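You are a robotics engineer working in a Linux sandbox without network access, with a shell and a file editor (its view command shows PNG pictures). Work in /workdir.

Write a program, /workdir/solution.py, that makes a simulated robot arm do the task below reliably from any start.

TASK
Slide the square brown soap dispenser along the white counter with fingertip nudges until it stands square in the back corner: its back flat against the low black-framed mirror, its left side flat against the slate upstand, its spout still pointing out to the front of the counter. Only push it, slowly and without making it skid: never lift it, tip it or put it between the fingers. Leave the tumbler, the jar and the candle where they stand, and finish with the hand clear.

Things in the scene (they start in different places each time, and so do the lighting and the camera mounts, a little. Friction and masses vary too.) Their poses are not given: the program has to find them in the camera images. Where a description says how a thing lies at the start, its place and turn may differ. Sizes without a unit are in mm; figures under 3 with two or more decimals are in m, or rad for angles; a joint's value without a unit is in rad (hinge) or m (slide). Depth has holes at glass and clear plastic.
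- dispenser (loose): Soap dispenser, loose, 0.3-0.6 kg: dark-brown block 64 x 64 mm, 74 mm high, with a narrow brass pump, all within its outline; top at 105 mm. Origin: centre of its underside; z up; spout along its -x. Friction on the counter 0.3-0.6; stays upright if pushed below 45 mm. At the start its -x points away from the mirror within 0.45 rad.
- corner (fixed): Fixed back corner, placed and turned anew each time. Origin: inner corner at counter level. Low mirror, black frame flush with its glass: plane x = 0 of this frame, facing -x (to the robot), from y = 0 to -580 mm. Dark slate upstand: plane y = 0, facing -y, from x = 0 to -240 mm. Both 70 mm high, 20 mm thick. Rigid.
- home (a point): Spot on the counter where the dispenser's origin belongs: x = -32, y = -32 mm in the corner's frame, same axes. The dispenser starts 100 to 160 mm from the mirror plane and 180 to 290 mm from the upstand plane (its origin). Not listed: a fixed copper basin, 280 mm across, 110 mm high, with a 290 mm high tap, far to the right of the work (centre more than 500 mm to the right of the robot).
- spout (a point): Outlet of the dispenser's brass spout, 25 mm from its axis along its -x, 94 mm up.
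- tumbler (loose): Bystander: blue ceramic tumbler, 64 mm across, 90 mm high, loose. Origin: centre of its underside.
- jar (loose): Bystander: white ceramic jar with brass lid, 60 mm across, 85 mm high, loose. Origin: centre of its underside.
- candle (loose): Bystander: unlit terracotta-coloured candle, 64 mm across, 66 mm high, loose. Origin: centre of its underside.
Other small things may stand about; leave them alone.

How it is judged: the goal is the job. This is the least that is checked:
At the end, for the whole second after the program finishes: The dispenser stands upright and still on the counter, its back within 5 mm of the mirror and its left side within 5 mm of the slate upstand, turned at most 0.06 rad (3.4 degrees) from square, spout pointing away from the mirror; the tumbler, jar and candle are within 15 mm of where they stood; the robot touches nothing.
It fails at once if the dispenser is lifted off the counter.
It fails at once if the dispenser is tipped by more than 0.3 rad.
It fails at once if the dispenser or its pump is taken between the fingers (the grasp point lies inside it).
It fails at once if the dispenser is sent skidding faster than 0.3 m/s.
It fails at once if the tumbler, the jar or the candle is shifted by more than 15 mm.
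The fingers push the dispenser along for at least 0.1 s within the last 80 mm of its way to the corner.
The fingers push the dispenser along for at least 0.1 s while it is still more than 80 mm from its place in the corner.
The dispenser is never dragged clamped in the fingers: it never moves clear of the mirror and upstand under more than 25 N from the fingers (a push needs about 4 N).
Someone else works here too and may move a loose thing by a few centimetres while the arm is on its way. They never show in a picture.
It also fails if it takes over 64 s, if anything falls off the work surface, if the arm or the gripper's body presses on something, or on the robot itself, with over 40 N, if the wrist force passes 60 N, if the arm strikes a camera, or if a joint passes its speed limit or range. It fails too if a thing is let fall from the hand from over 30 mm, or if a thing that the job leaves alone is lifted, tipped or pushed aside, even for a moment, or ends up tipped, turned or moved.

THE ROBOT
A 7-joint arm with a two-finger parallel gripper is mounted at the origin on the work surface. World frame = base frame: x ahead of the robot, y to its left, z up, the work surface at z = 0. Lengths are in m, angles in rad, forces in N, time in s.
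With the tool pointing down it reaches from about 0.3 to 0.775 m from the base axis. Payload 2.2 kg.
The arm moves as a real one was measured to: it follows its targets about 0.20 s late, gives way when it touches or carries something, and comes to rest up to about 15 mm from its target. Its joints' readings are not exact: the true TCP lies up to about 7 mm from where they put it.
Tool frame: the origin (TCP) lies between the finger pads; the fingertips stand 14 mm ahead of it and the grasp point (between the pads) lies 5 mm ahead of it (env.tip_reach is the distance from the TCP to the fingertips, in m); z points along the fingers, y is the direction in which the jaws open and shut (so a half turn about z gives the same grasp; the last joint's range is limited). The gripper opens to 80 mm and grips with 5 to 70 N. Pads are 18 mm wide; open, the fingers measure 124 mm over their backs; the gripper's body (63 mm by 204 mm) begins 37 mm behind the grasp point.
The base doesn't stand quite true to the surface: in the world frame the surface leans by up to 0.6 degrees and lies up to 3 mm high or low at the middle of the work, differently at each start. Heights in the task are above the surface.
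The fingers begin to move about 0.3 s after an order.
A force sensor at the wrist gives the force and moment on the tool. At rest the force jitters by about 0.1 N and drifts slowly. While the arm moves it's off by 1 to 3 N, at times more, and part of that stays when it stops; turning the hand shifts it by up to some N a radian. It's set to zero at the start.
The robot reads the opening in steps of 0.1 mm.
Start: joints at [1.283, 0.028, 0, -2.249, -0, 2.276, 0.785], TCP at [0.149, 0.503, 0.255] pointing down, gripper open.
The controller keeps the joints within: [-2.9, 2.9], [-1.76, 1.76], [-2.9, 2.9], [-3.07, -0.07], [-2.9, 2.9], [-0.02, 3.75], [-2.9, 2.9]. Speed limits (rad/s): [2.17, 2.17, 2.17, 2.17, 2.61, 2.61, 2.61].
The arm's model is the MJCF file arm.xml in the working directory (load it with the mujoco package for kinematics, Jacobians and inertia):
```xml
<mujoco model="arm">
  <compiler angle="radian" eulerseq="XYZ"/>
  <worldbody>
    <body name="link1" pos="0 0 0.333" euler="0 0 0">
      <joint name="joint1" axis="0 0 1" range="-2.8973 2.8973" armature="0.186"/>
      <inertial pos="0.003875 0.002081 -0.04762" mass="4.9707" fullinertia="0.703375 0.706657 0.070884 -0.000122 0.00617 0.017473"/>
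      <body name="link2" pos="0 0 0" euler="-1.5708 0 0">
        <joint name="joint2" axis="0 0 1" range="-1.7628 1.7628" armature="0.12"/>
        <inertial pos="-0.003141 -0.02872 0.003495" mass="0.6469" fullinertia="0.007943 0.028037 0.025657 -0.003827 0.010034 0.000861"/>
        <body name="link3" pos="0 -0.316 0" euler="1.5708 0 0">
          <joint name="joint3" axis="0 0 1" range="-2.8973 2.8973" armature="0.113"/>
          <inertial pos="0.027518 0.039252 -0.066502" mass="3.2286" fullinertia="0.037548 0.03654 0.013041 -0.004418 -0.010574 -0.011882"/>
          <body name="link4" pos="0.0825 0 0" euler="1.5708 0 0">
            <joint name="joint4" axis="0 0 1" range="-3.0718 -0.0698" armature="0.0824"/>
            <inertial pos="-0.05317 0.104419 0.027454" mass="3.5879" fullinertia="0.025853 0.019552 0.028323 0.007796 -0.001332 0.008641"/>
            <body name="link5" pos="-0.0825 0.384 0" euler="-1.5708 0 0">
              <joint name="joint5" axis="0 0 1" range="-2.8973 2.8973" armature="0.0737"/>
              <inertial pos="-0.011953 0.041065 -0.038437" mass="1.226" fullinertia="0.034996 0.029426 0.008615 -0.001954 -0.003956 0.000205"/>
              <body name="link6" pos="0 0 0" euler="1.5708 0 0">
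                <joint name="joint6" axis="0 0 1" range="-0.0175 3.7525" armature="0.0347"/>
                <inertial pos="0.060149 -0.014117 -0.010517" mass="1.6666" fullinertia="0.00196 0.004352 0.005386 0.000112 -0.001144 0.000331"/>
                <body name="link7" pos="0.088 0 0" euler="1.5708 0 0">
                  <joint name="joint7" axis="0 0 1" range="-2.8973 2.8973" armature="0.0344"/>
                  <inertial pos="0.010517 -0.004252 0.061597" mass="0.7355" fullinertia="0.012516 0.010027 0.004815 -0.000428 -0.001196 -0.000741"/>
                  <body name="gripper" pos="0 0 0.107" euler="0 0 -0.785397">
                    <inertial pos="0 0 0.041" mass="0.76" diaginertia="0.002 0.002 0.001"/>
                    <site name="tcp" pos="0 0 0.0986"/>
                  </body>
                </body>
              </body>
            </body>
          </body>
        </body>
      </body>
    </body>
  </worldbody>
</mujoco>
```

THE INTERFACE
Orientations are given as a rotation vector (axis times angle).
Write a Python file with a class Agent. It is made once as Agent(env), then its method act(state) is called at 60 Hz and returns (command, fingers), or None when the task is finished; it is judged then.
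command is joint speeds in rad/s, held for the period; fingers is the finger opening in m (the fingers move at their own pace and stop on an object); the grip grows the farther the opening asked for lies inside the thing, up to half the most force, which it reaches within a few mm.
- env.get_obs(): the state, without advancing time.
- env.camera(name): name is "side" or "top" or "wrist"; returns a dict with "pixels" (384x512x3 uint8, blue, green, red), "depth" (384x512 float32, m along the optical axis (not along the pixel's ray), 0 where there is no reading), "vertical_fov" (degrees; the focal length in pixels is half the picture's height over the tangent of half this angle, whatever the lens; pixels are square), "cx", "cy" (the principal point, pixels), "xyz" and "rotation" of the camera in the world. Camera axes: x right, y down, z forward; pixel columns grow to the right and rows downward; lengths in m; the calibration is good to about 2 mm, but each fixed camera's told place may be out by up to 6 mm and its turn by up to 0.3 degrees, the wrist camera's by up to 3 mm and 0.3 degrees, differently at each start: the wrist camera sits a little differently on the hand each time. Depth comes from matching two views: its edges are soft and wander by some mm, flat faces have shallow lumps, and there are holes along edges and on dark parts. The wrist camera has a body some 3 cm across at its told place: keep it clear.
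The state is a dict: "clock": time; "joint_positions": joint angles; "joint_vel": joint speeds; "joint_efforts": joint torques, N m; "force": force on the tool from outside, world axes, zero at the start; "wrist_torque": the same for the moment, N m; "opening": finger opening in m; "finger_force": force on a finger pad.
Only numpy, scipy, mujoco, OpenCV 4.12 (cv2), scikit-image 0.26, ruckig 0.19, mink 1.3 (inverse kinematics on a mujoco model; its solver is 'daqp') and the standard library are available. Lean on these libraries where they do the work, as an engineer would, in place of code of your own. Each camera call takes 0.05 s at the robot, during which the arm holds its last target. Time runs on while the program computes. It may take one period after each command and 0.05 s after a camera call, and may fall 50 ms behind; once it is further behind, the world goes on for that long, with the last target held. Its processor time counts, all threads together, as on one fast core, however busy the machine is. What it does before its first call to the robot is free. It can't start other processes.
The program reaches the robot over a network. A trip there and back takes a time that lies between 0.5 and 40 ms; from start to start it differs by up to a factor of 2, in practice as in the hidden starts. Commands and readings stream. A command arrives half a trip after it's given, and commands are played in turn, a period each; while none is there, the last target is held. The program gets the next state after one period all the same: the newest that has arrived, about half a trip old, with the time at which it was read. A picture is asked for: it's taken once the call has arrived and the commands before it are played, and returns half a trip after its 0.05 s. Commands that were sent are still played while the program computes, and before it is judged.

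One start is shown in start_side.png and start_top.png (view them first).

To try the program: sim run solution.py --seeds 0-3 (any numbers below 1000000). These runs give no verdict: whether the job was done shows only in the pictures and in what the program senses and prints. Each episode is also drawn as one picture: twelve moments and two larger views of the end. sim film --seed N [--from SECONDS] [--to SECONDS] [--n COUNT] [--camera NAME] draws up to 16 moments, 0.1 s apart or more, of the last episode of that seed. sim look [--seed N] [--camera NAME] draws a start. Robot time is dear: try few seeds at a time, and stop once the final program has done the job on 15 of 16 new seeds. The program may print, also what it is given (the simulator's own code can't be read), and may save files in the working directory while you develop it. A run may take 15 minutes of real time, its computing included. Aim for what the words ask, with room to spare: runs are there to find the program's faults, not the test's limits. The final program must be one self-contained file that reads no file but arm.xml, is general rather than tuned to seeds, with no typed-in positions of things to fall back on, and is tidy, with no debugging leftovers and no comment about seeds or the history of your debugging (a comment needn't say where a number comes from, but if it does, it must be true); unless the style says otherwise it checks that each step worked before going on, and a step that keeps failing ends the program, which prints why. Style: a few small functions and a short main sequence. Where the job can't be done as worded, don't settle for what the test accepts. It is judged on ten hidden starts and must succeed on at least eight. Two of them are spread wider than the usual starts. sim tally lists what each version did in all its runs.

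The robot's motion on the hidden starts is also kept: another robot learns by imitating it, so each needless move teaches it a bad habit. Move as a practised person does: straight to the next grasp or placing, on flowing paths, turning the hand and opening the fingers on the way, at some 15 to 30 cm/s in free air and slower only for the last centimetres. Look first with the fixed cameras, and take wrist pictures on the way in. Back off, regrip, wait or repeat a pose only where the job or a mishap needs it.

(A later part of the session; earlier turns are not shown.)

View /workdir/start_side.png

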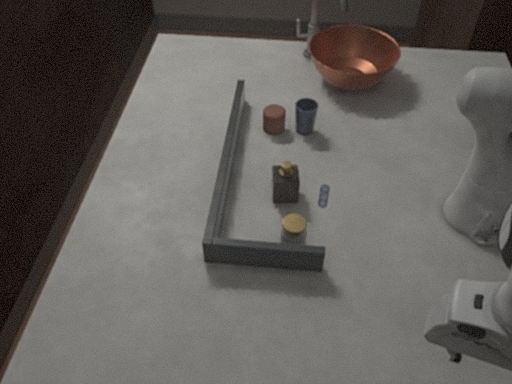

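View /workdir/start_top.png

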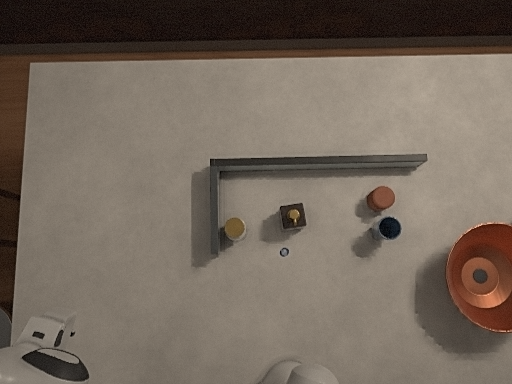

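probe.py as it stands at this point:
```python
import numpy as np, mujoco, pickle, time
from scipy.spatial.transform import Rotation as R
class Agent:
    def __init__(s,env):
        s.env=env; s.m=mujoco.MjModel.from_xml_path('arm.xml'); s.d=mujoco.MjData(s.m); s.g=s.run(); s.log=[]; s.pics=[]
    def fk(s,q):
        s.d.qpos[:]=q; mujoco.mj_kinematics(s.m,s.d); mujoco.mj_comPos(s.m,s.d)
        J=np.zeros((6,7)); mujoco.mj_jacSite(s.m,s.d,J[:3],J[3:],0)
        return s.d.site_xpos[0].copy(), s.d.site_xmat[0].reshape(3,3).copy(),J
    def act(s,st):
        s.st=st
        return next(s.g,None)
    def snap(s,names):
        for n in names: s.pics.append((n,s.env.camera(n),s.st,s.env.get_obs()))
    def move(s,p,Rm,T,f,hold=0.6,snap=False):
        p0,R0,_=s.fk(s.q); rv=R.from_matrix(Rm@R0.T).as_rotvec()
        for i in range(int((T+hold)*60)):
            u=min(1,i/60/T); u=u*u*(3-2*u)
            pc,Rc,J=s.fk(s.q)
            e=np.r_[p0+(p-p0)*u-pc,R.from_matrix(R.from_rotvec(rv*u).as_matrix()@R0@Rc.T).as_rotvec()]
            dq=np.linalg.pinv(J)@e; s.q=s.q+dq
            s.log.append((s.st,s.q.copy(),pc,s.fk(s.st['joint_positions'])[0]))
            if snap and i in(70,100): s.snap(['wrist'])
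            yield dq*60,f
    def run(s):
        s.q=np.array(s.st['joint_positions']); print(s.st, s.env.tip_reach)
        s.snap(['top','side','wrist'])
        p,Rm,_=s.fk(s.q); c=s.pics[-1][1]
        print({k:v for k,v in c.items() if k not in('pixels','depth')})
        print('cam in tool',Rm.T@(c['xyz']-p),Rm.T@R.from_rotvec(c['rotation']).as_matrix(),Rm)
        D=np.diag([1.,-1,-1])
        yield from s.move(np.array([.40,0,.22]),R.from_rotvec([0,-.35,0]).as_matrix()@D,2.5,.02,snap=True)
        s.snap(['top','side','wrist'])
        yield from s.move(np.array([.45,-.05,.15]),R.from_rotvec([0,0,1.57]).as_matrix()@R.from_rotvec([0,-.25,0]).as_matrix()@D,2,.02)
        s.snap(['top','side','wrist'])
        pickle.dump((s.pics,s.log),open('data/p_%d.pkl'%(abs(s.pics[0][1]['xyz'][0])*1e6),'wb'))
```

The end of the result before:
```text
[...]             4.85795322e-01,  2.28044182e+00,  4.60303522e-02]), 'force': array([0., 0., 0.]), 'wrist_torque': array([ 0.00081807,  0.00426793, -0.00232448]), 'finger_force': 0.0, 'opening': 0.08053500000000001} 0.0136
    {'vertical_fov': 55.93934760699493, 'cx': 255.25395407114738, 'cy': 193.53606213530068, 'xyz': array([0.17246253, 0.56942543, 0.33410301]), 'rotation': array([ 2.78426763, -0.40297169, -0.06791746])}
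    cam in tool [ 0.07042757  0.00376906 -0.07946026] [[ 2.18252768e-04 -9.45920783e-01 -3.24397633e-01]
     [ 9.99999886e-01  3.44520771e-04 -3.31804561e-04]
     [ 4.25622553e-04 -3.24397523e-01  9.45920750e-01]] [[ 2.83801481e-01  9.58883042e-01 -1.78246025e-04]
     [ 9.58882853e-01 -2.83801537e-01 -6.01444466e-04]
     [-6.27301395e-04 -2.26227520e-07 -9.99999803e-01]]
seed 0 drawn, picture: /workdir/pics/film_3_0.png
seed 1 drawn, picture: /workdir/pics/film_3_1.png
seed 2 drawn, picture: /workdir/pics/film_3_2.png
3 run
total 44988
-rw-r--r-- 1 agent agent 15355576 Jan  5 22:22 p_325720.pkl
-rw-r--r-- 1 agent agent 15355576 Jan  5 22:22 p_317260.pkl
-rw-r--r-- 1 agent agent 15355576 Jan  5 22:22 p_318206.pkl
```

```bash
cd /workdir; cat > v.py <<'E'
import pickle,cv2,numpy as np,sys
from scipy.spatial.transform import Rotation as R
pics,log=pickle.load(open(sys.argv[1],'rb'))
def cloud(c):
    h,w=c['depth'].shape; f=h/2/np.tan(np.radians(c['vertical_fov'])/2)
    v,u=np.mgrid[:h,:w]; d=c['depth']
    return np.dstack([(u-c['cx'])/f*d,(v-c['cy'])/f*d,d])@R.from_rotvec(c['rotation']).as_matrix().T+c['xyz']
T=[]
for i in (0,1,4,6,7,10):
    n,c,_,_=pics[i]; P=cloud(c); print(n,c['xyz'],c['vertical_fov'])
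    z=cv2.applyColorMap(np.clip((P[...,2]+.01)/.13*255,0,255).astype('u1'),cv2.COLORMAP_TURBO); z[c['depth']==0]=0
    T.append(np.hstack([c['pixels'],z]))
cv2.imwrite('pics/m.png',np.vstack([np.hstack(T[k:k+2]) for k in(0,2,4)]))
for st,q,pc,pm in log[::15]: print(round(st['clock'],2),(pc*1e3).round(),((pm-pc)*1e3).round(1),st['force'].round(1),((st['joint_positions']-q)*1e3).round(1))
E
python v.py data/p_318206.pkl
```

View /workdir/pics/m.png

View /workdir/pics/film_3_0.png

```text
top [0.31820605 0.06628516 1.23220557] 47.74817418672213
side [0.46638141 0.8413627  0.93304148] 41.938926743484025
wrist [0.36070423 0.21535127 0.32198669] 55.93934760699493
side [0.46638141 0.8413627  0.93304148] 41.938926743484025
wrist [ 0.43453957 -0.00192697  0.31707044] 55.93934760699493
wrist [ 4.51952777e-01 -1.46355176e-05  2.44558356e-01] 55.93934760699493
0.0 [149. 503. 255.] [0. 0. 0.] [0. 0. 0.] [0. 0. 0. 0. 0. 0. 0.]
0.43 [155. 491. 254.] [-6.1 11.9  0.5] [-0.4  0.3  0.2] [  9.3  33.6   9.7  46.1   8.5 -21.8 -21.8]
0.68 [173. 454. 251.] [-15.3  35.7  -2.7] [-0.4  1.3 -0.9] [ 29.  107.4  23.4 132.5  36.9 -65.1 -65. ]
0.93 [201. 398. 247.] [-17.8  53.3  -3.1] [-1.1  0.7 -0.5] [ 55.  156.   29.9 181.2  65.5 -82.7 -94.7]
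1.18 [235. 331. 243.] [-18.5  62.4  -1.5] [-1.7  0.1 -0.9] [  94.8  173.1   33.4  187.6   88.2  -83.8 -101.1]
1.49 [272. 256. 238.] [-10.9  47.3  -1.2] [ 0.8 -1.2  0.1] [105.9 129.8  28.2 128.7  82.2 -67.3 -72.6]
1.74 [309. 182. 233.] [-21.4  60.3   1. ] [-1.9  1.2 -1.1] [163.   96.6  54.  102.6 100.4 -84.7 -48.8]
2.06 [344. 113. 228.] [-12.2  34.5   1. ] [-0.5 -1.9  0. ] [104.   16.5  41.6  35.9  66.  -78.7 -36.8]
2.31 [372.  56. 224.] [-20.4  43.    4. ] [0.7 0.5 1. ] [102.9 -47.7  59.7  -5.   57.1 -97.7 -27.4]
2.56 [392.  16. 221.] [-19.8  29.2   4.2] [-0.5  0.6 -1.3] [ 48.  -77.4  44.8 -35.6  30.1 -76.7 -25.6]
2.81 [400.   0. 220.] [-13.4  11.9   1.9] [-0.7 -0.5  0.7] [ 10.6 -52.8  19.2 -29.6  21.6 -42.  -23.7]
3.06 [400.   0. 220.] [-6.7  2.  -0.4] [-0.4 -0.3 -0.2] [  1.1 -22.3   4.3 -13.1  21.5 -23.5 -23.7]
3.31 [400.   0. 220.] [-6.   1.7 -1.1] [-0.6  0.4 -0.2] [  1.1 -17.3   4.3 -11.1  21.5 -21.2 -23.7]
3.74 [401.  -1. 219.] [-6.6  2.4 -0.2] [-0.6  0.3  0. ] [-15.3 -21.2  25.6 -13.1  14.2 -25.1  12.9]
3.99 [405.  -5. 213.] [-10.1   4.2   4.4] [-1.5  0.5 -0.1] [-101.1  -35.5  123.4  -25.7  -32.4  -32.   182.3]
4.24 [412. -12. 203.] [-13.8   5.2   7.9] [-0.6 -0.  -0.3] [-188.3  -37.6  205.5  -45.7  -94.2  -14.6  316.4]
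4.49 [421. -21. 191.] [-14.6   6.8  10.1] [-0.6  1.   0.7] [-236.5  -21.4  248.   -69.8  -90.    34.7  358. ]
4.74 [430. -30. 178.] [-13.8   7.1   9.6] [0.6 0.  0.1] [-235.     5.1  241.2  -91.5  -43.8   90.6  325. ]
4.99 [439. -39. 166.] [-12.    5.1   7.4] [-0.7 -0.7  0.8] [-194.8   42.9  198.9  -94.1   13.6  110.1  253.6]
5.24 [446. -46. 156.] [-9.1  5.1  6.5] [ 0.4  1.  -1. ] [-129.6   63.5  133.2  -81.4   65.9  101.1  165.6]
5.49 [450. -50. 151.] [-6.3  3.4  4. ] [ 0.5  0.1 -0.2] [-68.1  51.6  67.6 -54.8  51.3  68.8  92.2]
5.74 [450. -50. 150.] [-3.2  1.5  0.5] [-0.   0.4 -0.2] [-21.6  21.5  19.4 -23.6  21.7  30.6  25.5]
5.99 [450. -50. 150.] [-2.4  1.7 -0. ] [-0.4  0.  -0.1] [-15.1  12.1  12.7 -17.8  16.1  23.3  12.5]
```

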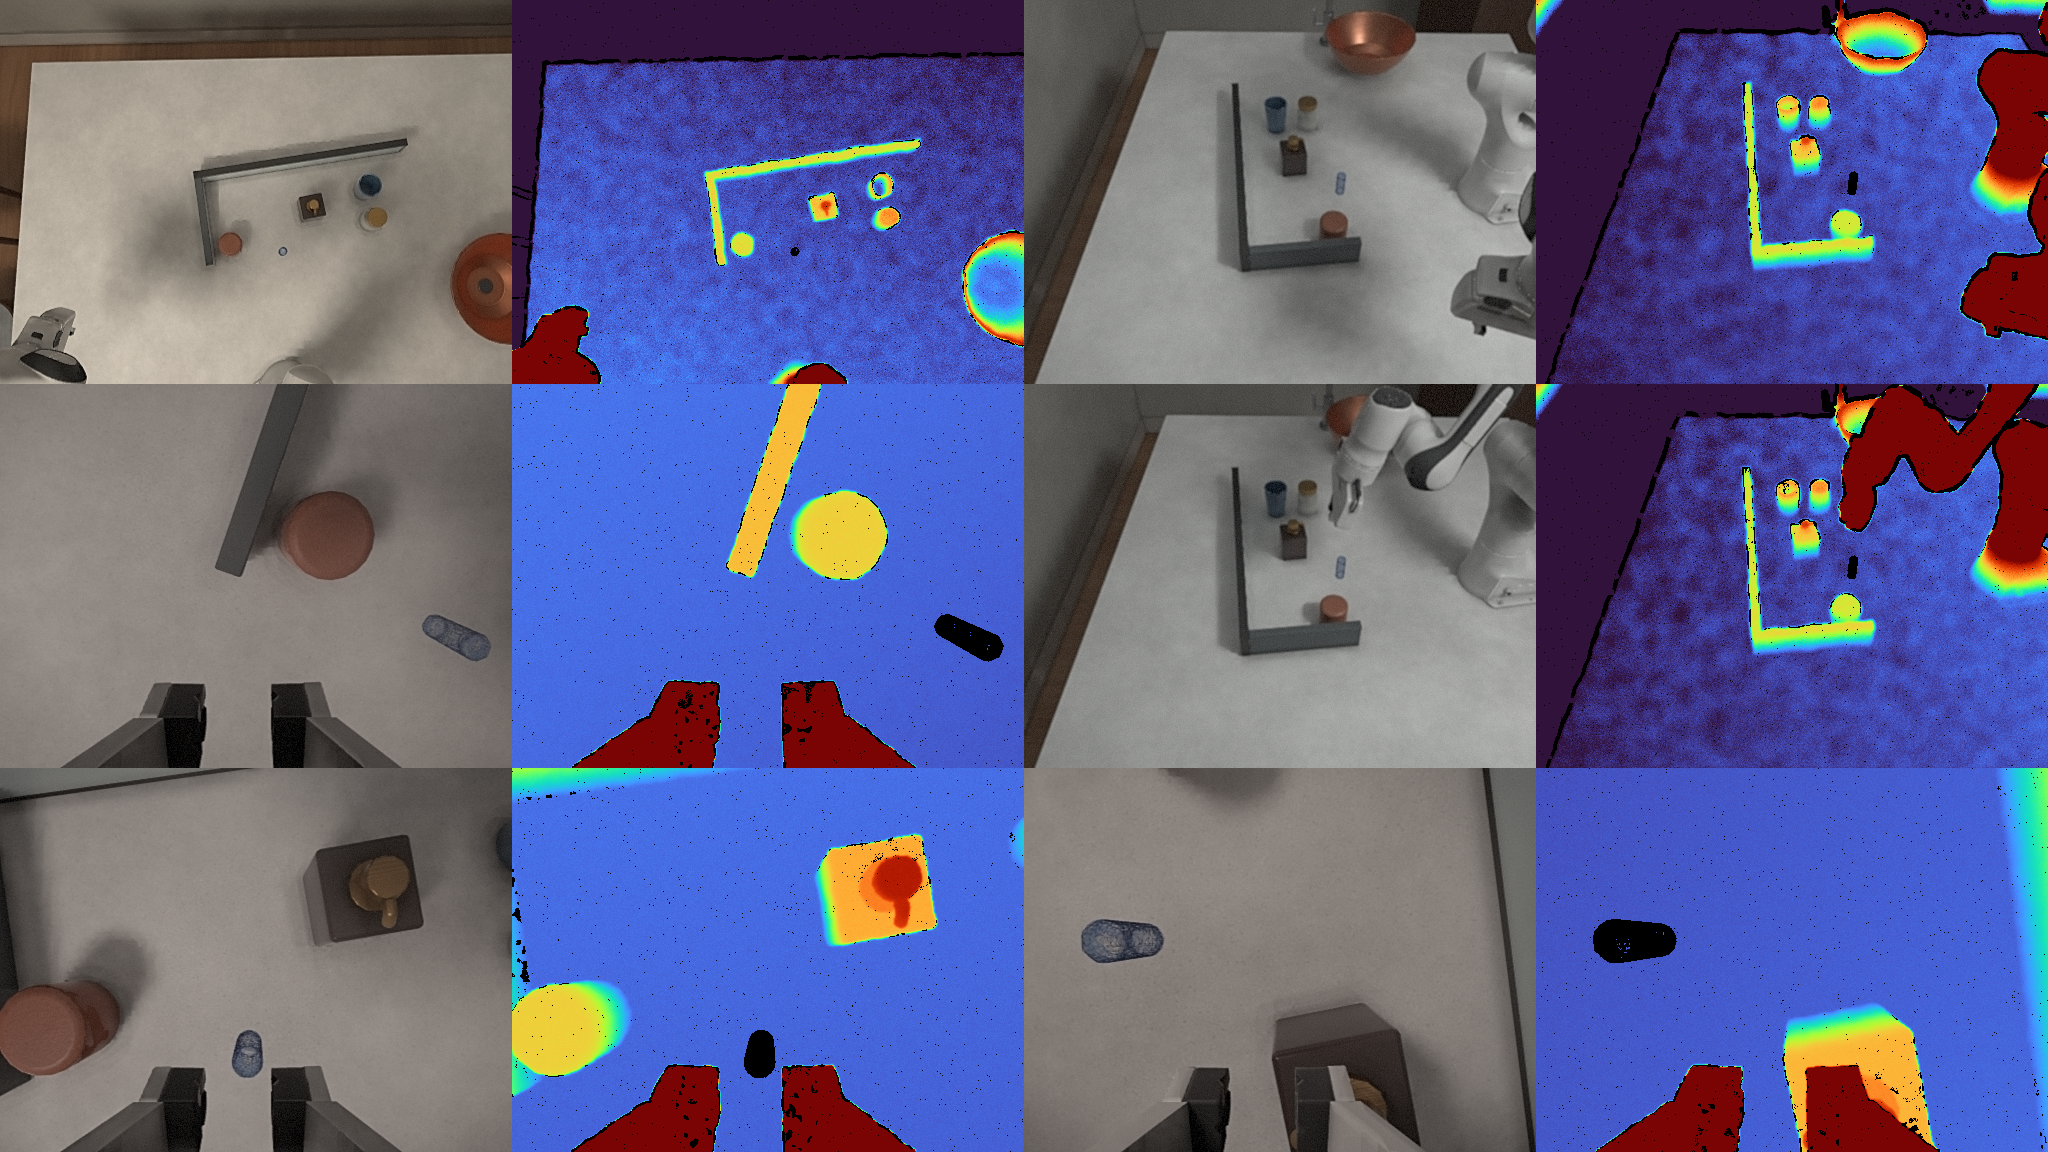

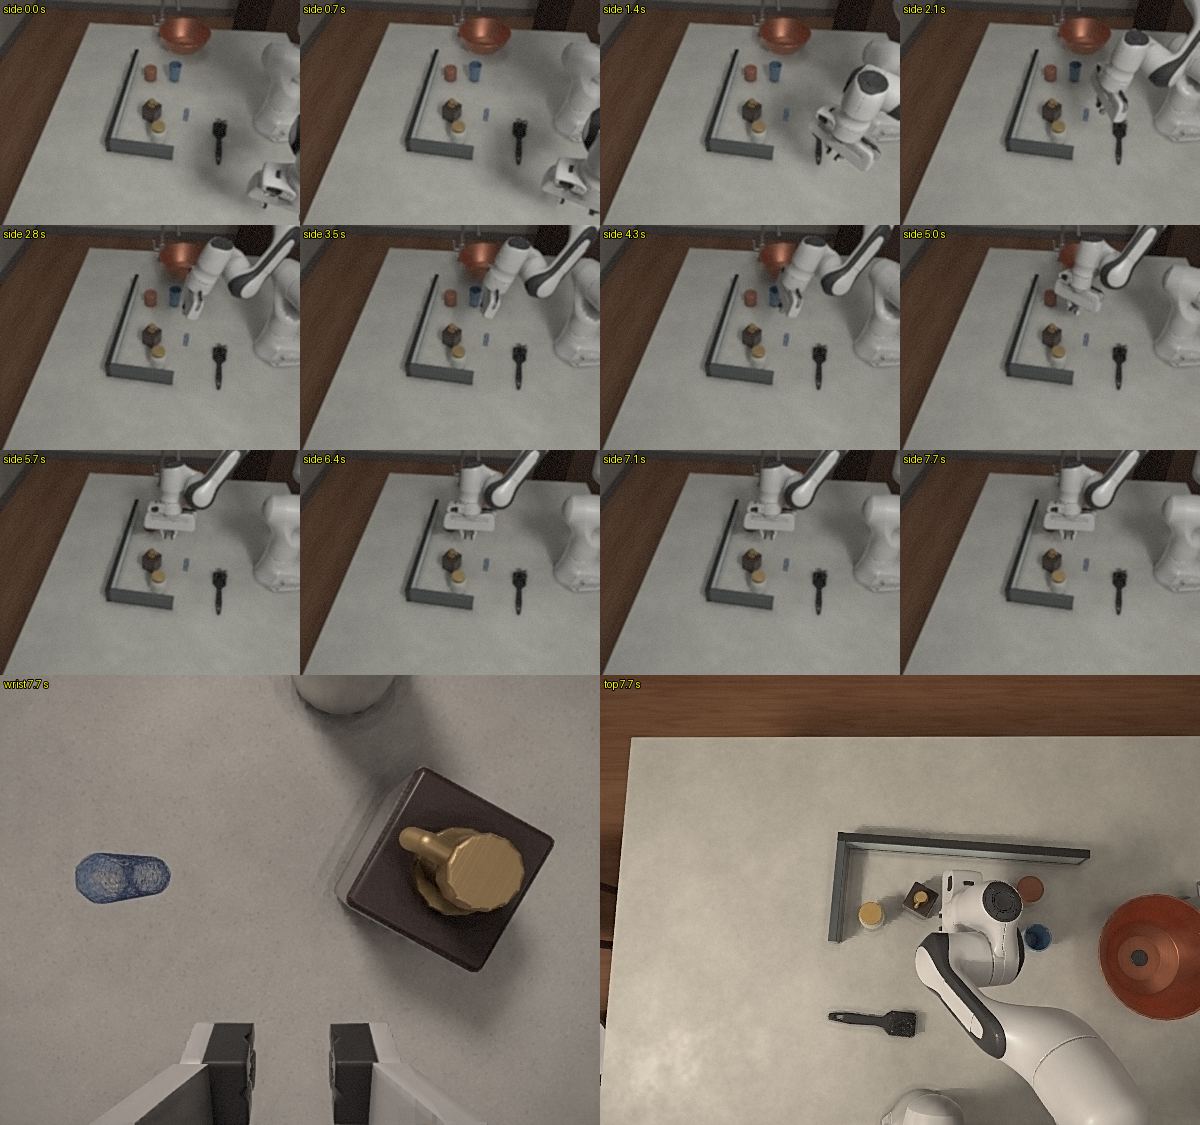

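```bash
cd /workdir; cat > g.py <<'E'
import pickle,cv2,numpy as np,sys,glob,mujoco
from scipy.spatial.transform import Rotation as R
m=mujoco.MjModel.from_xml_path('arm.xml'); d=mujoco.MjData(m)
def fk(q):
    d.qpos[:]=q; mujoco.mj_kinematics(m,d); return d.site_xpos[0].copy(), d.site_xmat[0].reshape(3,3).copy()
def cloud(c):
    h,w=c['depth'].shape; f=h/2/np.tan(np.radians(c['vertical_fov'])/2)
    v,u=np.mgrid[:h,:w]; d=c['depth']
    return np.dstack([(u-c['cx'])/f*d,(v-c['cy'])/f*d,d])@R.from_rotvec(c['rotation']).as_matrix().T+c['xyz']
def proj(c,P):
    f=192/np.tan(np.radians(c['vertical_fov'])/2); Q=(P-c['xyz'])@R.from_rotvec(c['rotation']).as_matrix()
    return np.clip((Q[:,1]/Q[:,2]*f+c['cy']).round().astype(int),0,383),np.clip((Q[:,0]/Q[:,2]*f+c['cx']).round().astype(int),0,511)
def plot(a,b,sc=4):
    im=np.full((500,500,3),255,'u1')
    for k in range(-60,61,10):
        cv2.line(im,(250+k*sc,0),(250+k*sc,500),(200,200,200) if k else (0,0,255));cv2.line(im,(0,250+k*sc),(500,250+k*sc),(200,200,200) if k else (0,0,255))
    u=(250+a*1e3*sc).astype(int);v=(250-b*1e3*sc).astype(int);k=(u>=0)&(u<500)&(v>=0)&(v<500); im[v[k],u[k]]=0; return im
if __name__=='__main__':
  rows=[]
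  for fn in sorted(glob.glob('data/p_*')):
    pics,log=pickle.load(open(fn,'rb'))
    for n,c,s0,s1 in pics:
        if n=='wrist':
            p,Rm=fk(s0['joint_positions']);p1,R1=fk(s1['joint_positions']); print((Rm.T@(c['xyz']-p)*1e3).round(1),(R1.T@(c['xyz']-p1)*1e3).round(1),s1['clock']-s0['clock'],c['depth'][c['depth']>0].min())
    n,c,s0,_=pics[7]; p,Rm=fk(s0['joint_positions']); P=cloud(c)[c['depth']>0]; Q=(P-p)@Rm; Q=Q[Q[:,2]<.03]
    P=np.vstack([cloud(pics[i][1])[pics[i][1]['depth']>0] for i in (7,10)])
    c0=np.median(P[(P[:,2]>.1)&(P[:,2]<.112)],0); print('pump',c0); P=P-[c0[0],c0[1],.06]; P=P[np.hypot(P[:,0],P[:,1])<.06]
    rows.append(np.hstack([plot(Q[:,0],-Q[:,2]),plot(Q[:,1],-Q[:,2]),plot(P[:,0],P[:,2]),plot(*P[(P[:,2]>.008)&(P[:,2]<.02)][:,:2].T)]))
    G=np.mgrid[.25:.7:.003,-.4:.3:.003,0:.12:.003].reshape(3,-1).T
    k=np.ones(len(G),bool)
    for i in (0,1,7):
        c=pics[i][1]; h=cv2.morphologyEx((c['depth']==0).astype('u1'),cv2.MORPH_OPEN,np.ones((4,4))); k&=h[proj(c,G)]>0
        if i and k.any(): print('bottle',G[k].min(0),G[k].max(0))
  cv2.imwrite('pics/m.png',np.vstack(rows))
E
python g.py
```

View /workdir/pics/m.png

```text
[ 70.4   3.8 -79.5] [ 70.4   3.8 -79.5] 0.175 0.07545206
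[ 69.2   6.6 -79.4] [ 77.4 -14.1 -80.1] 0.05830000000000002 0.07362401
[ 70.1   7.  -79.3] [ 72.2 -18.6 -80.5] 0.06669999999999998 0.07418895
[ 70.4   3.7 -79.5] [ 70.4   3.7 -79.5] 0.18330000000000002 0.07400239
[ 70.5   3.7 -79.4] [ 70.4   3.7 -79.5] 0.18339999999999979 0.07404095
pump [ 0.51293696 -0.02478838  0.10638194]
bottle [ 0.355 -0.01   0.   ] [0.373 0.011 0.066]
bottle [ 0.355 -0.01   0.   ] [0.373 0.011 0.066]
[ 70.4   3.7 -79.5] [ 70.4   3.8 -79.5] 0.1833 0.073369265
[ 69.2   6.6 -79.4] [ 77.4 -14.  -80.1] 0.05830000000000002 0.07186025
[ 70.    7.  -79.3] [ 72.2 -18.6 -80.5] 0.06669999999999998 0.07213028
[ 70.4   3.7 -79.5] [ 70.4   3.7 -79.5] 0.18339999999999979 0.07213542
[ 70.5   3.7 -79.4] [ 70.4   3.7 -79.5] 0.18330000000000002 0.07211508
pump [ 0.48129589 -0.07621276  0.11021862]
bottle [0.346 0.002 0.   ] [0.364 0.02  0.087]
bottle [0.346 0.002 0.   ] [0.364 0.017 0.075]
[ 70.4   3.7 -79.5] [ 70.4   3.8 -79.5] 0.1833 0.07502219
[ 67.9   9.5 -79.3] [ 77.4 -14.1 -80.1] 0.06669999999999998 0.072871484
[ 69.7  10.2 -79.2] [ 72.  -15.5 -80.4] 0.06659999999999999 0.073009655
[ 70.4   3.7 -79.5] [ 70.4   3.7 -79.5] 0.19159999999999977 0.07274949
[ 70.5   3.7 -79.4] [ 70.4   3.7 -79.5] 0.19169999999999998 0.073082864
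pump [5.07288315e-01 1.11655869e-04 1.10451563e-01]
bottle [ 0.352 -0.01   0.   ] [0.367 0.011 0.075]
bottle [ 0.352 -0.01   0.   ] [0.367 0.011 0.072]
```

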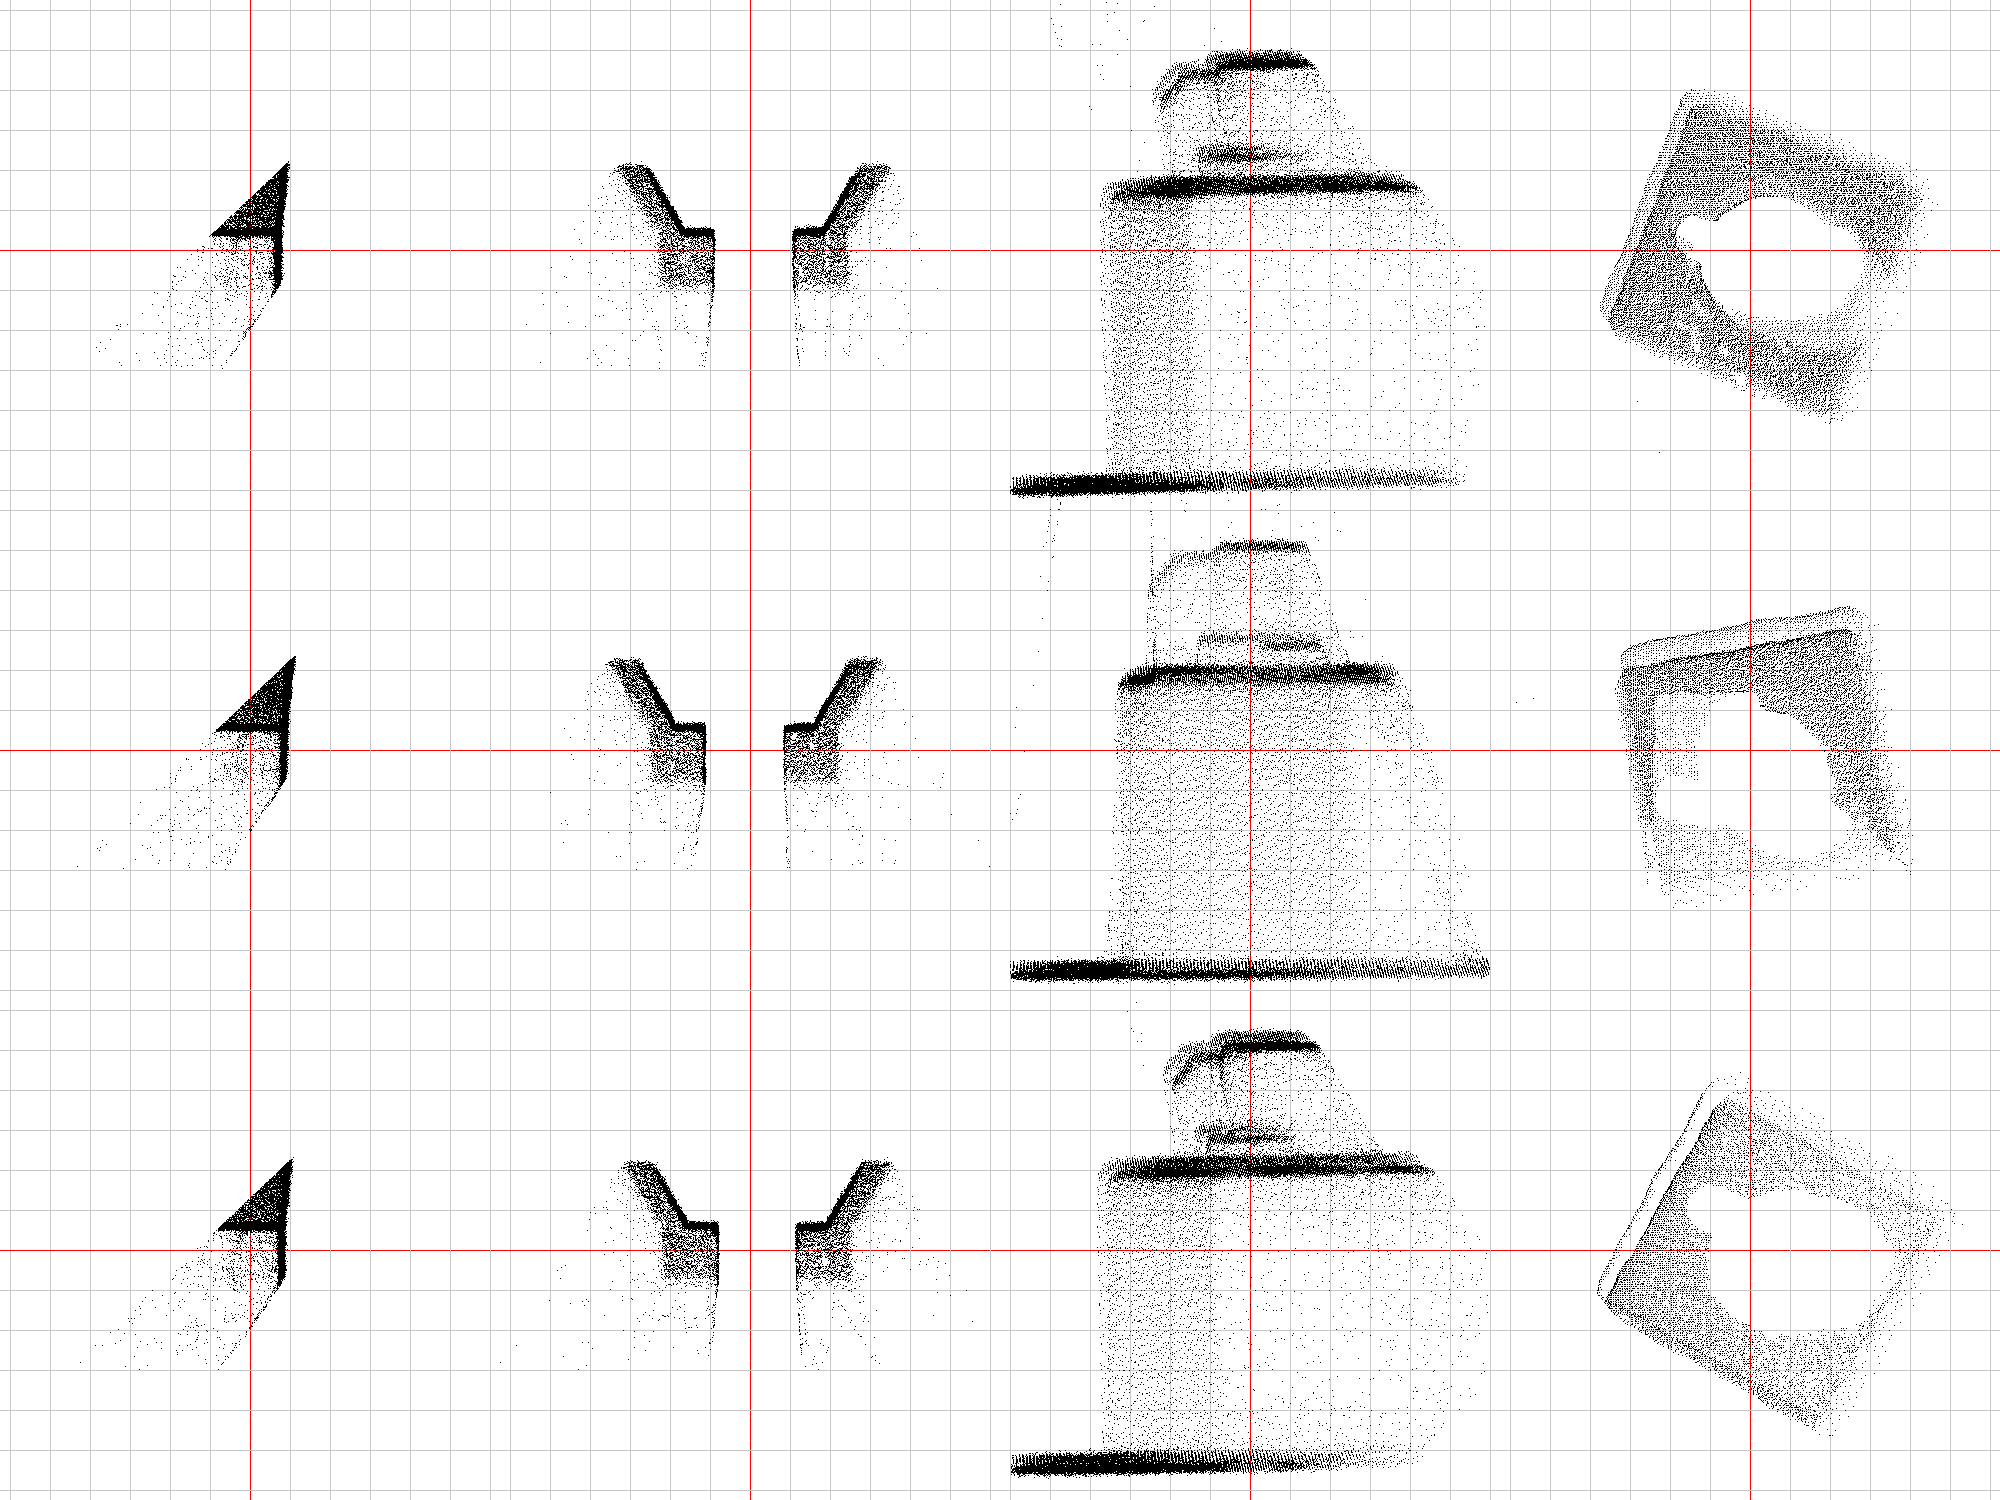

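```bash
cd /workdir; rm pics/look_*; for s in $(seq 10 39); do sim look --seed $s --camera top; done | awk '{print $2}' > l.txt; python -c "
import cv2,numpy as np
I=[cv2.putText(cv2.imread(l.strip())[100:330,150:470].copy(),str(10+i),(5,20),0,.7,(0,0,255),2) for i,l in enumerate(open('l.txt'))]
cv2.imwrite('pics/m.png',np.vstack([np.hstack(I[k:k+6]) for k in range(0,30,6)]))"
cat > probe2.py <<'E'
exec(open('probe.py').read().split('    def run(s)')[0])
def run(s):
    s.q=np.array(s.st['joint_positions']); s.snap(['top','side'])
    D=np.diag([1.,-1,-1]); c=s.pics[1][1]; Rc=R.from_rotvec(c['rotation']).as_matrix()
    p=c['xyz']+Rc[:,2]*.55
    for yaw,pit in((0,0),(1.57,0),(1.57,-.8)):
        yield from s.move(p-[0,0,.05],R.from_rotvec([0,0,yaw]).as_matrix()@R.from_rotvec([0,pit,0]).as_matrix()@D,2.5,.0)
        s.snap(['side'])
    pickle.dump((s.pics,s.log),open('data/h.pkl','wb'))
Agent.run=run
E
sim run probe2.py --seeds 3
```

View /workdir/pics/m.png

```text
seed 3: ran (10.9 s)
  peaks (forces smoothed over 0.04 s; joint_speed as a share of its limit): {'wrist_N': 0.61, 'joint_speed': 0.35}
seed 3 drawn, picture: /workdir/pics/film_4_3.png
1 run
```

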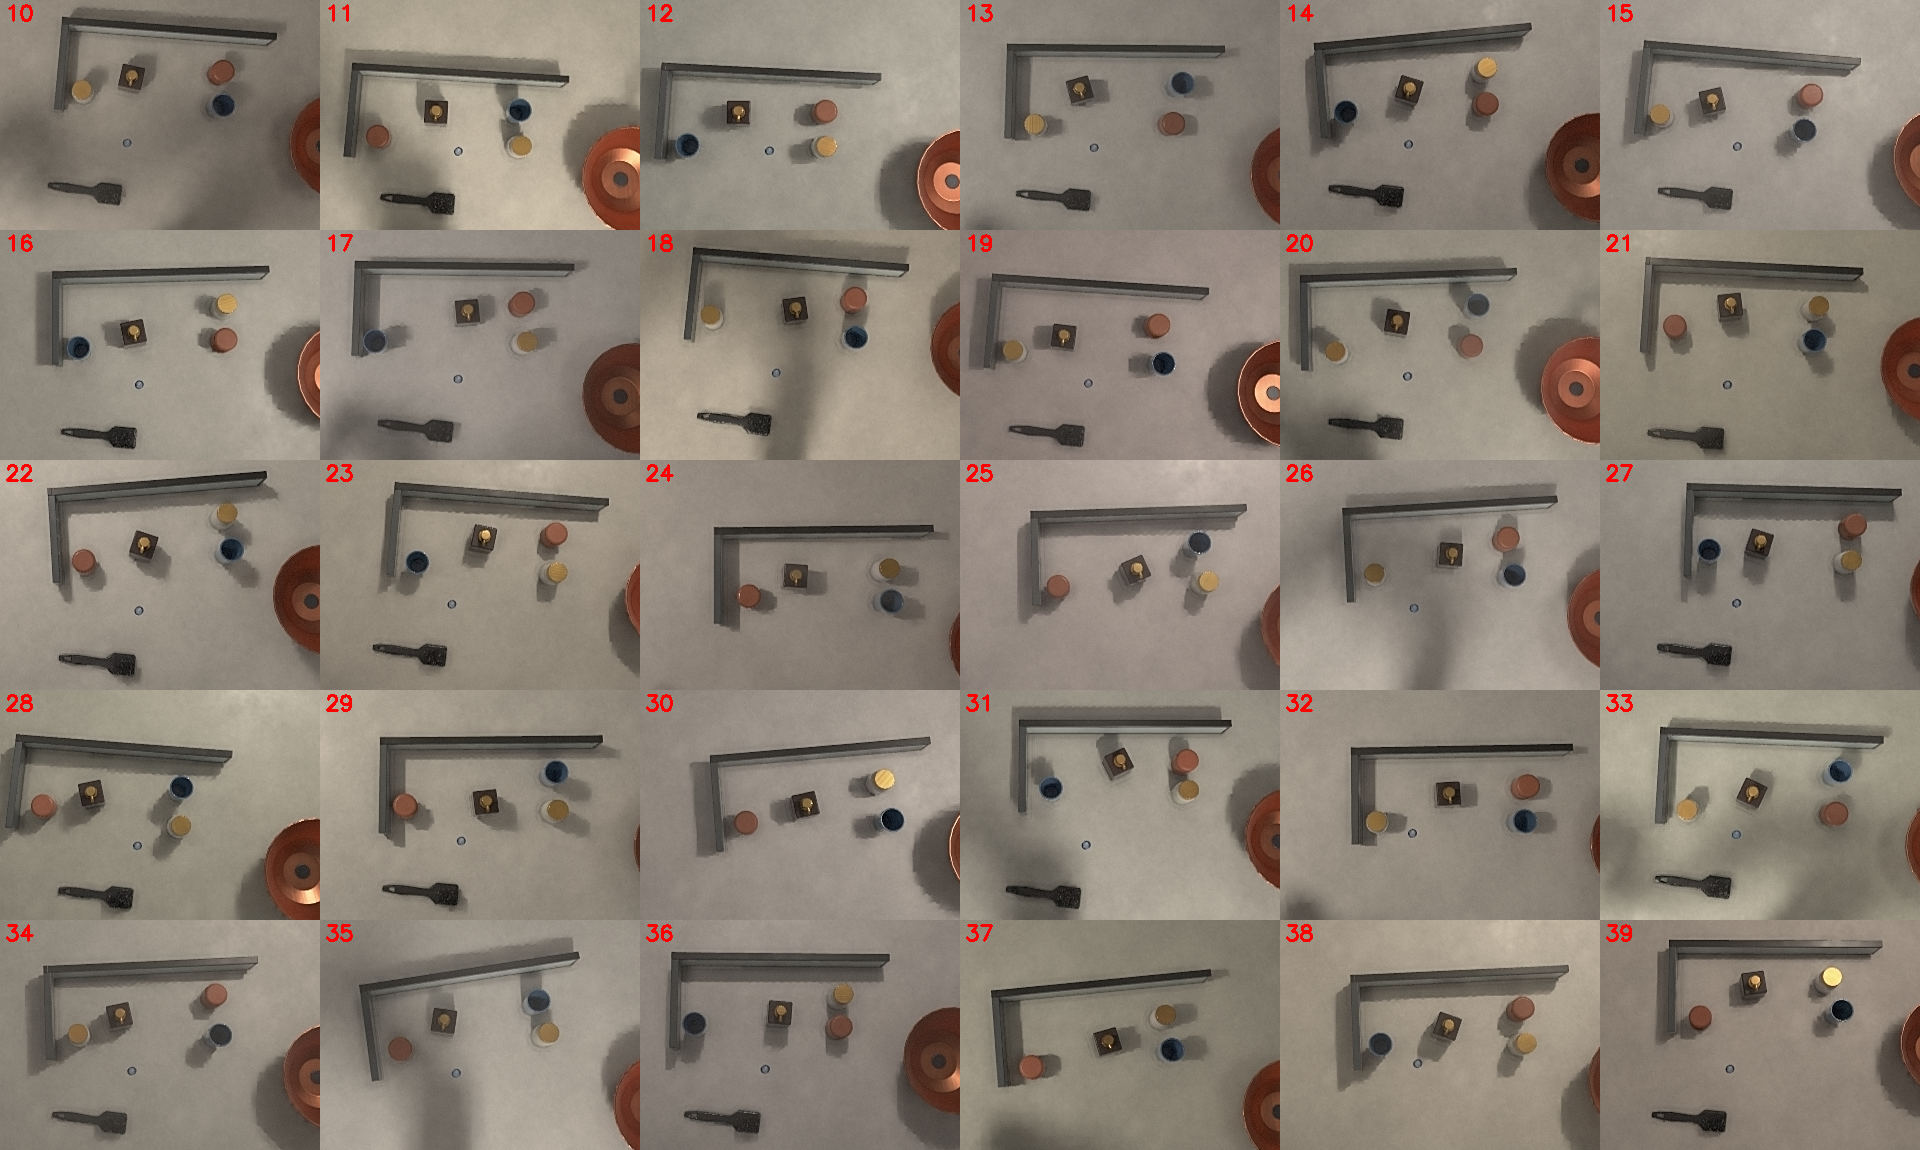

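```bash
cd /workdir; cat > h.py <<'E'
from g import *
pics,log=pickle.load(open('data/h.pkl','rb'))
T=[];U=[]
for n,c,s0,_ in pics[2:]:
    p,Rm=fk(s0['joint_positions']); v,u=proj(c,(p-Rm[:,2]*.06)[None]); 
    T.append(cv2.resize(cv2.getRectSubPix(c['pixels'],(250,250),(float(u[0]),float(v[0]))),(660,660),interpolation=cv2.INTER_CUBIC))
    D=c['depth']; ok=(cv2.morphologyEx(D,cv2.MORPH_GRADIENT,np.ones((3,3)))<.012)&(D>0)
    Q=(cloud(c)[ok]-p)@Rm; Q=Q[np.linalg.norm(Q,axis=1)<.2]
    U.append(np.hstack([plot(Q[:,0],-Q[:,2]-.04),plot(Q[abs(Q[:,1])>.06,0],-Q[abs(Q[:,1])>.06,2]-.04),plot(Q[:,1]-.06,-Q[:,2]-.04),plot(Q[:,1]+.06,-Q[:,2]-.04)])[:,:1980])
cv2.imwrite('pics/m.png',np.vstack([np.hstack(T)]+U[:2]))
E
python h.py
```

View /workdir/pics/m.png

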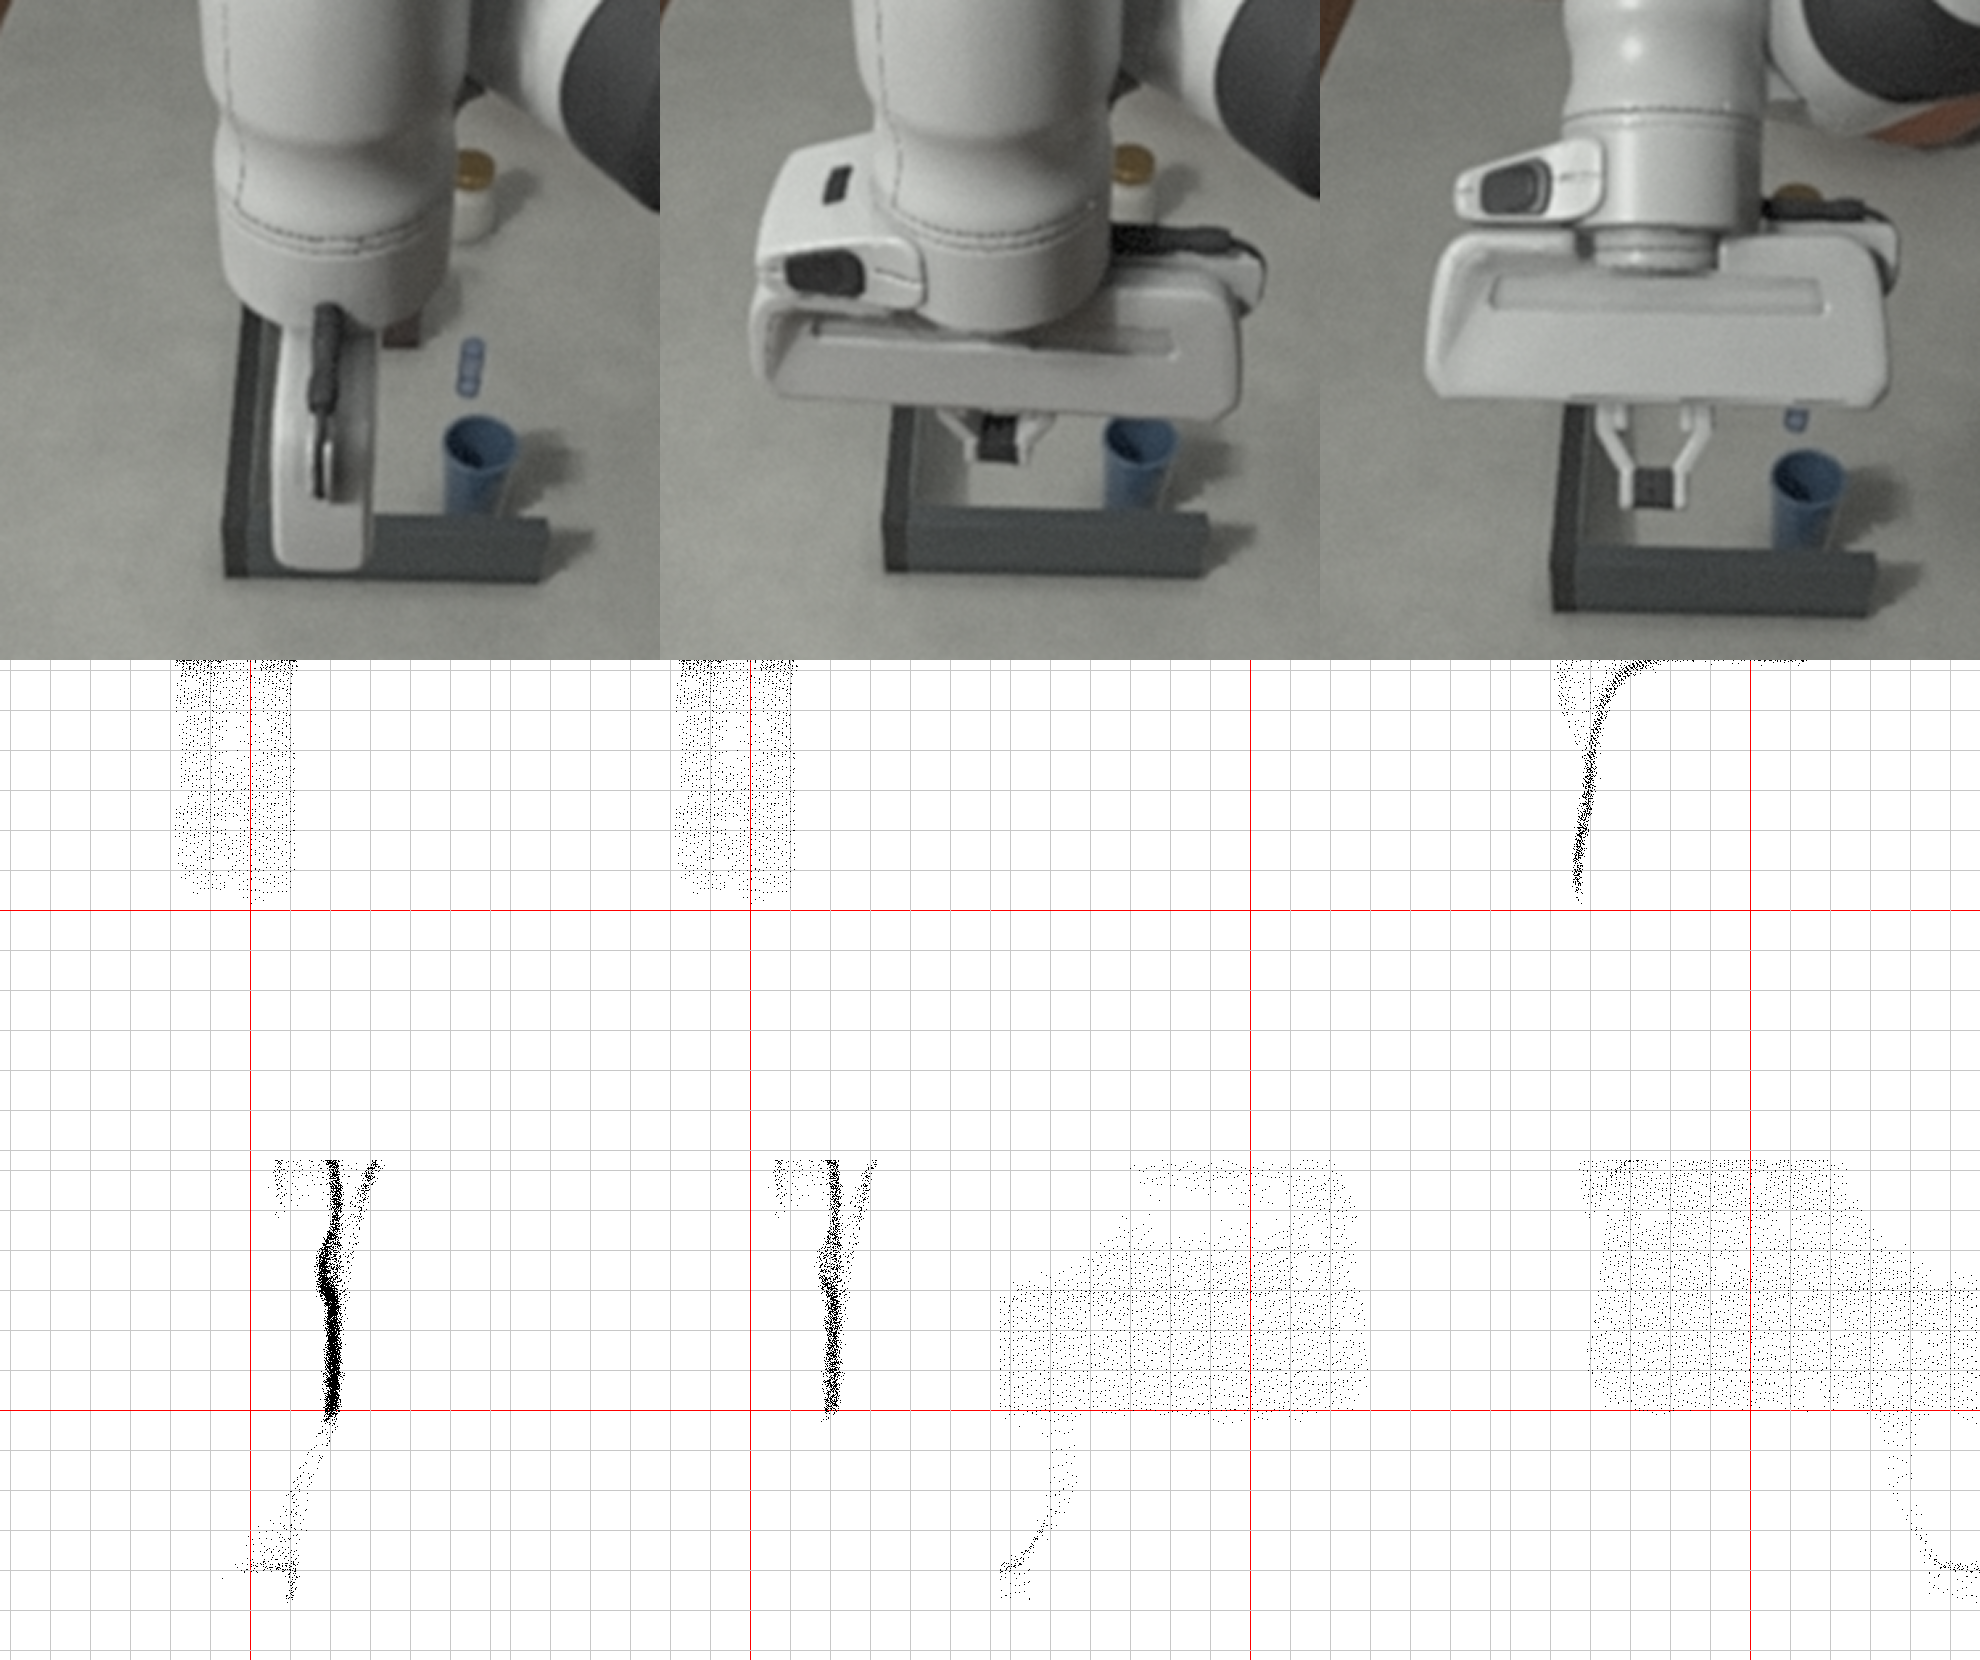

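```bash
cd /workdir; cat > fit.py <<'E'
from g import *
for fn in ['data/h.pkl','data/p_318206.pkl']:
  pics,log=pickle.load(open(fn,'rb'))
  t=np.array([l[0]['clock'] for l in log]);q=np.array([l[0]['joint_positions'] for l in log]);v=np.array([l[0]['joint_vel'] for l in log]);c=np.array([l[1] for l in log])
  for j in range(7):
    best=[]
    for dl in range(0,10):
        e=np.interp(t-dl/60,t,c[:,j])-q[:,j]; k=abs(v[:,j])>.02
        A=np.c_[v[k,j],np.sign(v[k,j]),np.ones(k.sum())]; x=np.linalg.lstsq(A,e[k],rcond=None)[0]; best.append((np.std(A@x-e[k]).round(4),dl,x.round(4).tolist()))
    print(j,min(best))
for fn in sorted(glob.glob('data/p_*')):
  pics,log=pickle.load(open(fn,'rb'))
  for i in (0,1,2,3,4,7,10):
    c=pics[i][1];P=cloud(c)[c['depth']>0];P=P[(abs(P[:,2])<.025)&(P[:,0]>.1)&(P[:,0]<.8)&(abs(P[:,1])<(.4 if i<2 else 1))]
    k=np.ones(len(P),bool);A=np.c_[P[:,0]-.45,P[:,1],np.ones(len(P))]
    for _ in range(4):
        x=np.linalg.lstsq(A[k],P[k,2],rcond=None)[0];r=A@x-P[:,2];k=abs(r)<2.5*r[k].std()
    print(pics[i][0],np.degrees(x[:2]).round(2),(x[2]*1e3).round(1),(r[k].std()*1e3).round(2))
E
python fit.py
```

```text
0 (np.float64(0.0041), 6, [-0.0174, 0.009, -0.009])
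1 (np.float64(0.006), 9, [0.1831, 0.0167, 0.0019])
2 (np.float64(0.001), 1, [0.1601, 0.0107, 0.0055])
3 (np.float64(0.0096), 4, [0.2278, 0.0205, -0.0014])
4 (np.float64(0.0009), 5, [0.125, 0.0183, 0.0027])
5 (np.float64(0.0025), 5, [0.149, 0.0232, -0.004])
6 (np.float64(0.002), 7, [0.1024, 0.0175, -0.0028])
0 (np.float64(0.0031), 9, [0.0812, 0.0051, 0.0104])
1 (np.float64(0.0046), 9, [0.1585, 0.0131, 0.0019])
2 (np.float64(0.0074), 8, [0.1048, -0.0009, 0.0009])
3 (np.float64(0.0039), 9, [0.1196, 0.0134, -0.0031])
4 (np.float64(0.0021), 6, [0.1124, 0.0227, 0.0035])
5 (np.float64(0.0021), 6, [0.1335, 0.0201, 0.0007])
6 (np.float64(0.005), 7, [0.1135, 0.0166, 0.006])
top [0.27 0.41] 2.0 2.6
side [0.39 0.51] -8.0 2.24
wrist [0.72 1.37] -4.2 0.69
wrist [0.81 1.17] -1.0 0.69
wrist [0.96 0.9 ] 1.4 0.68
wrist [1.11 0.39] 2.1 0.68
wrist [1.27 0.17] -0.2 0.63
top [-0.56  0.27] 0.8 2.56
side [-0.57 -0.11] -1.2 2.15
wrist [-0.08  0.93] -1.4 0.69
wrist [0.03 0.8 ] 1.7 0.68
wrist [0.22 0.58] 4.5 0.68
wrist [0.46 0.1 ] 6.1 0.68
wrist [ 0.53 -0.33] 3.5 0.64
top [-0.05  0.4 ] 6.4 2.48
side [-0.28  0.43] -2.9 2.09
wrist [0.22 1.36] -1.5 0.68
wrist [0.37 1.28] 2.0 0.68
wrist [0.61 1.09] 5.4 0.69
wrist [0.93 0.63] 7.4 0.68
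wrist [0.82 0.04] 5.1 0.63
```

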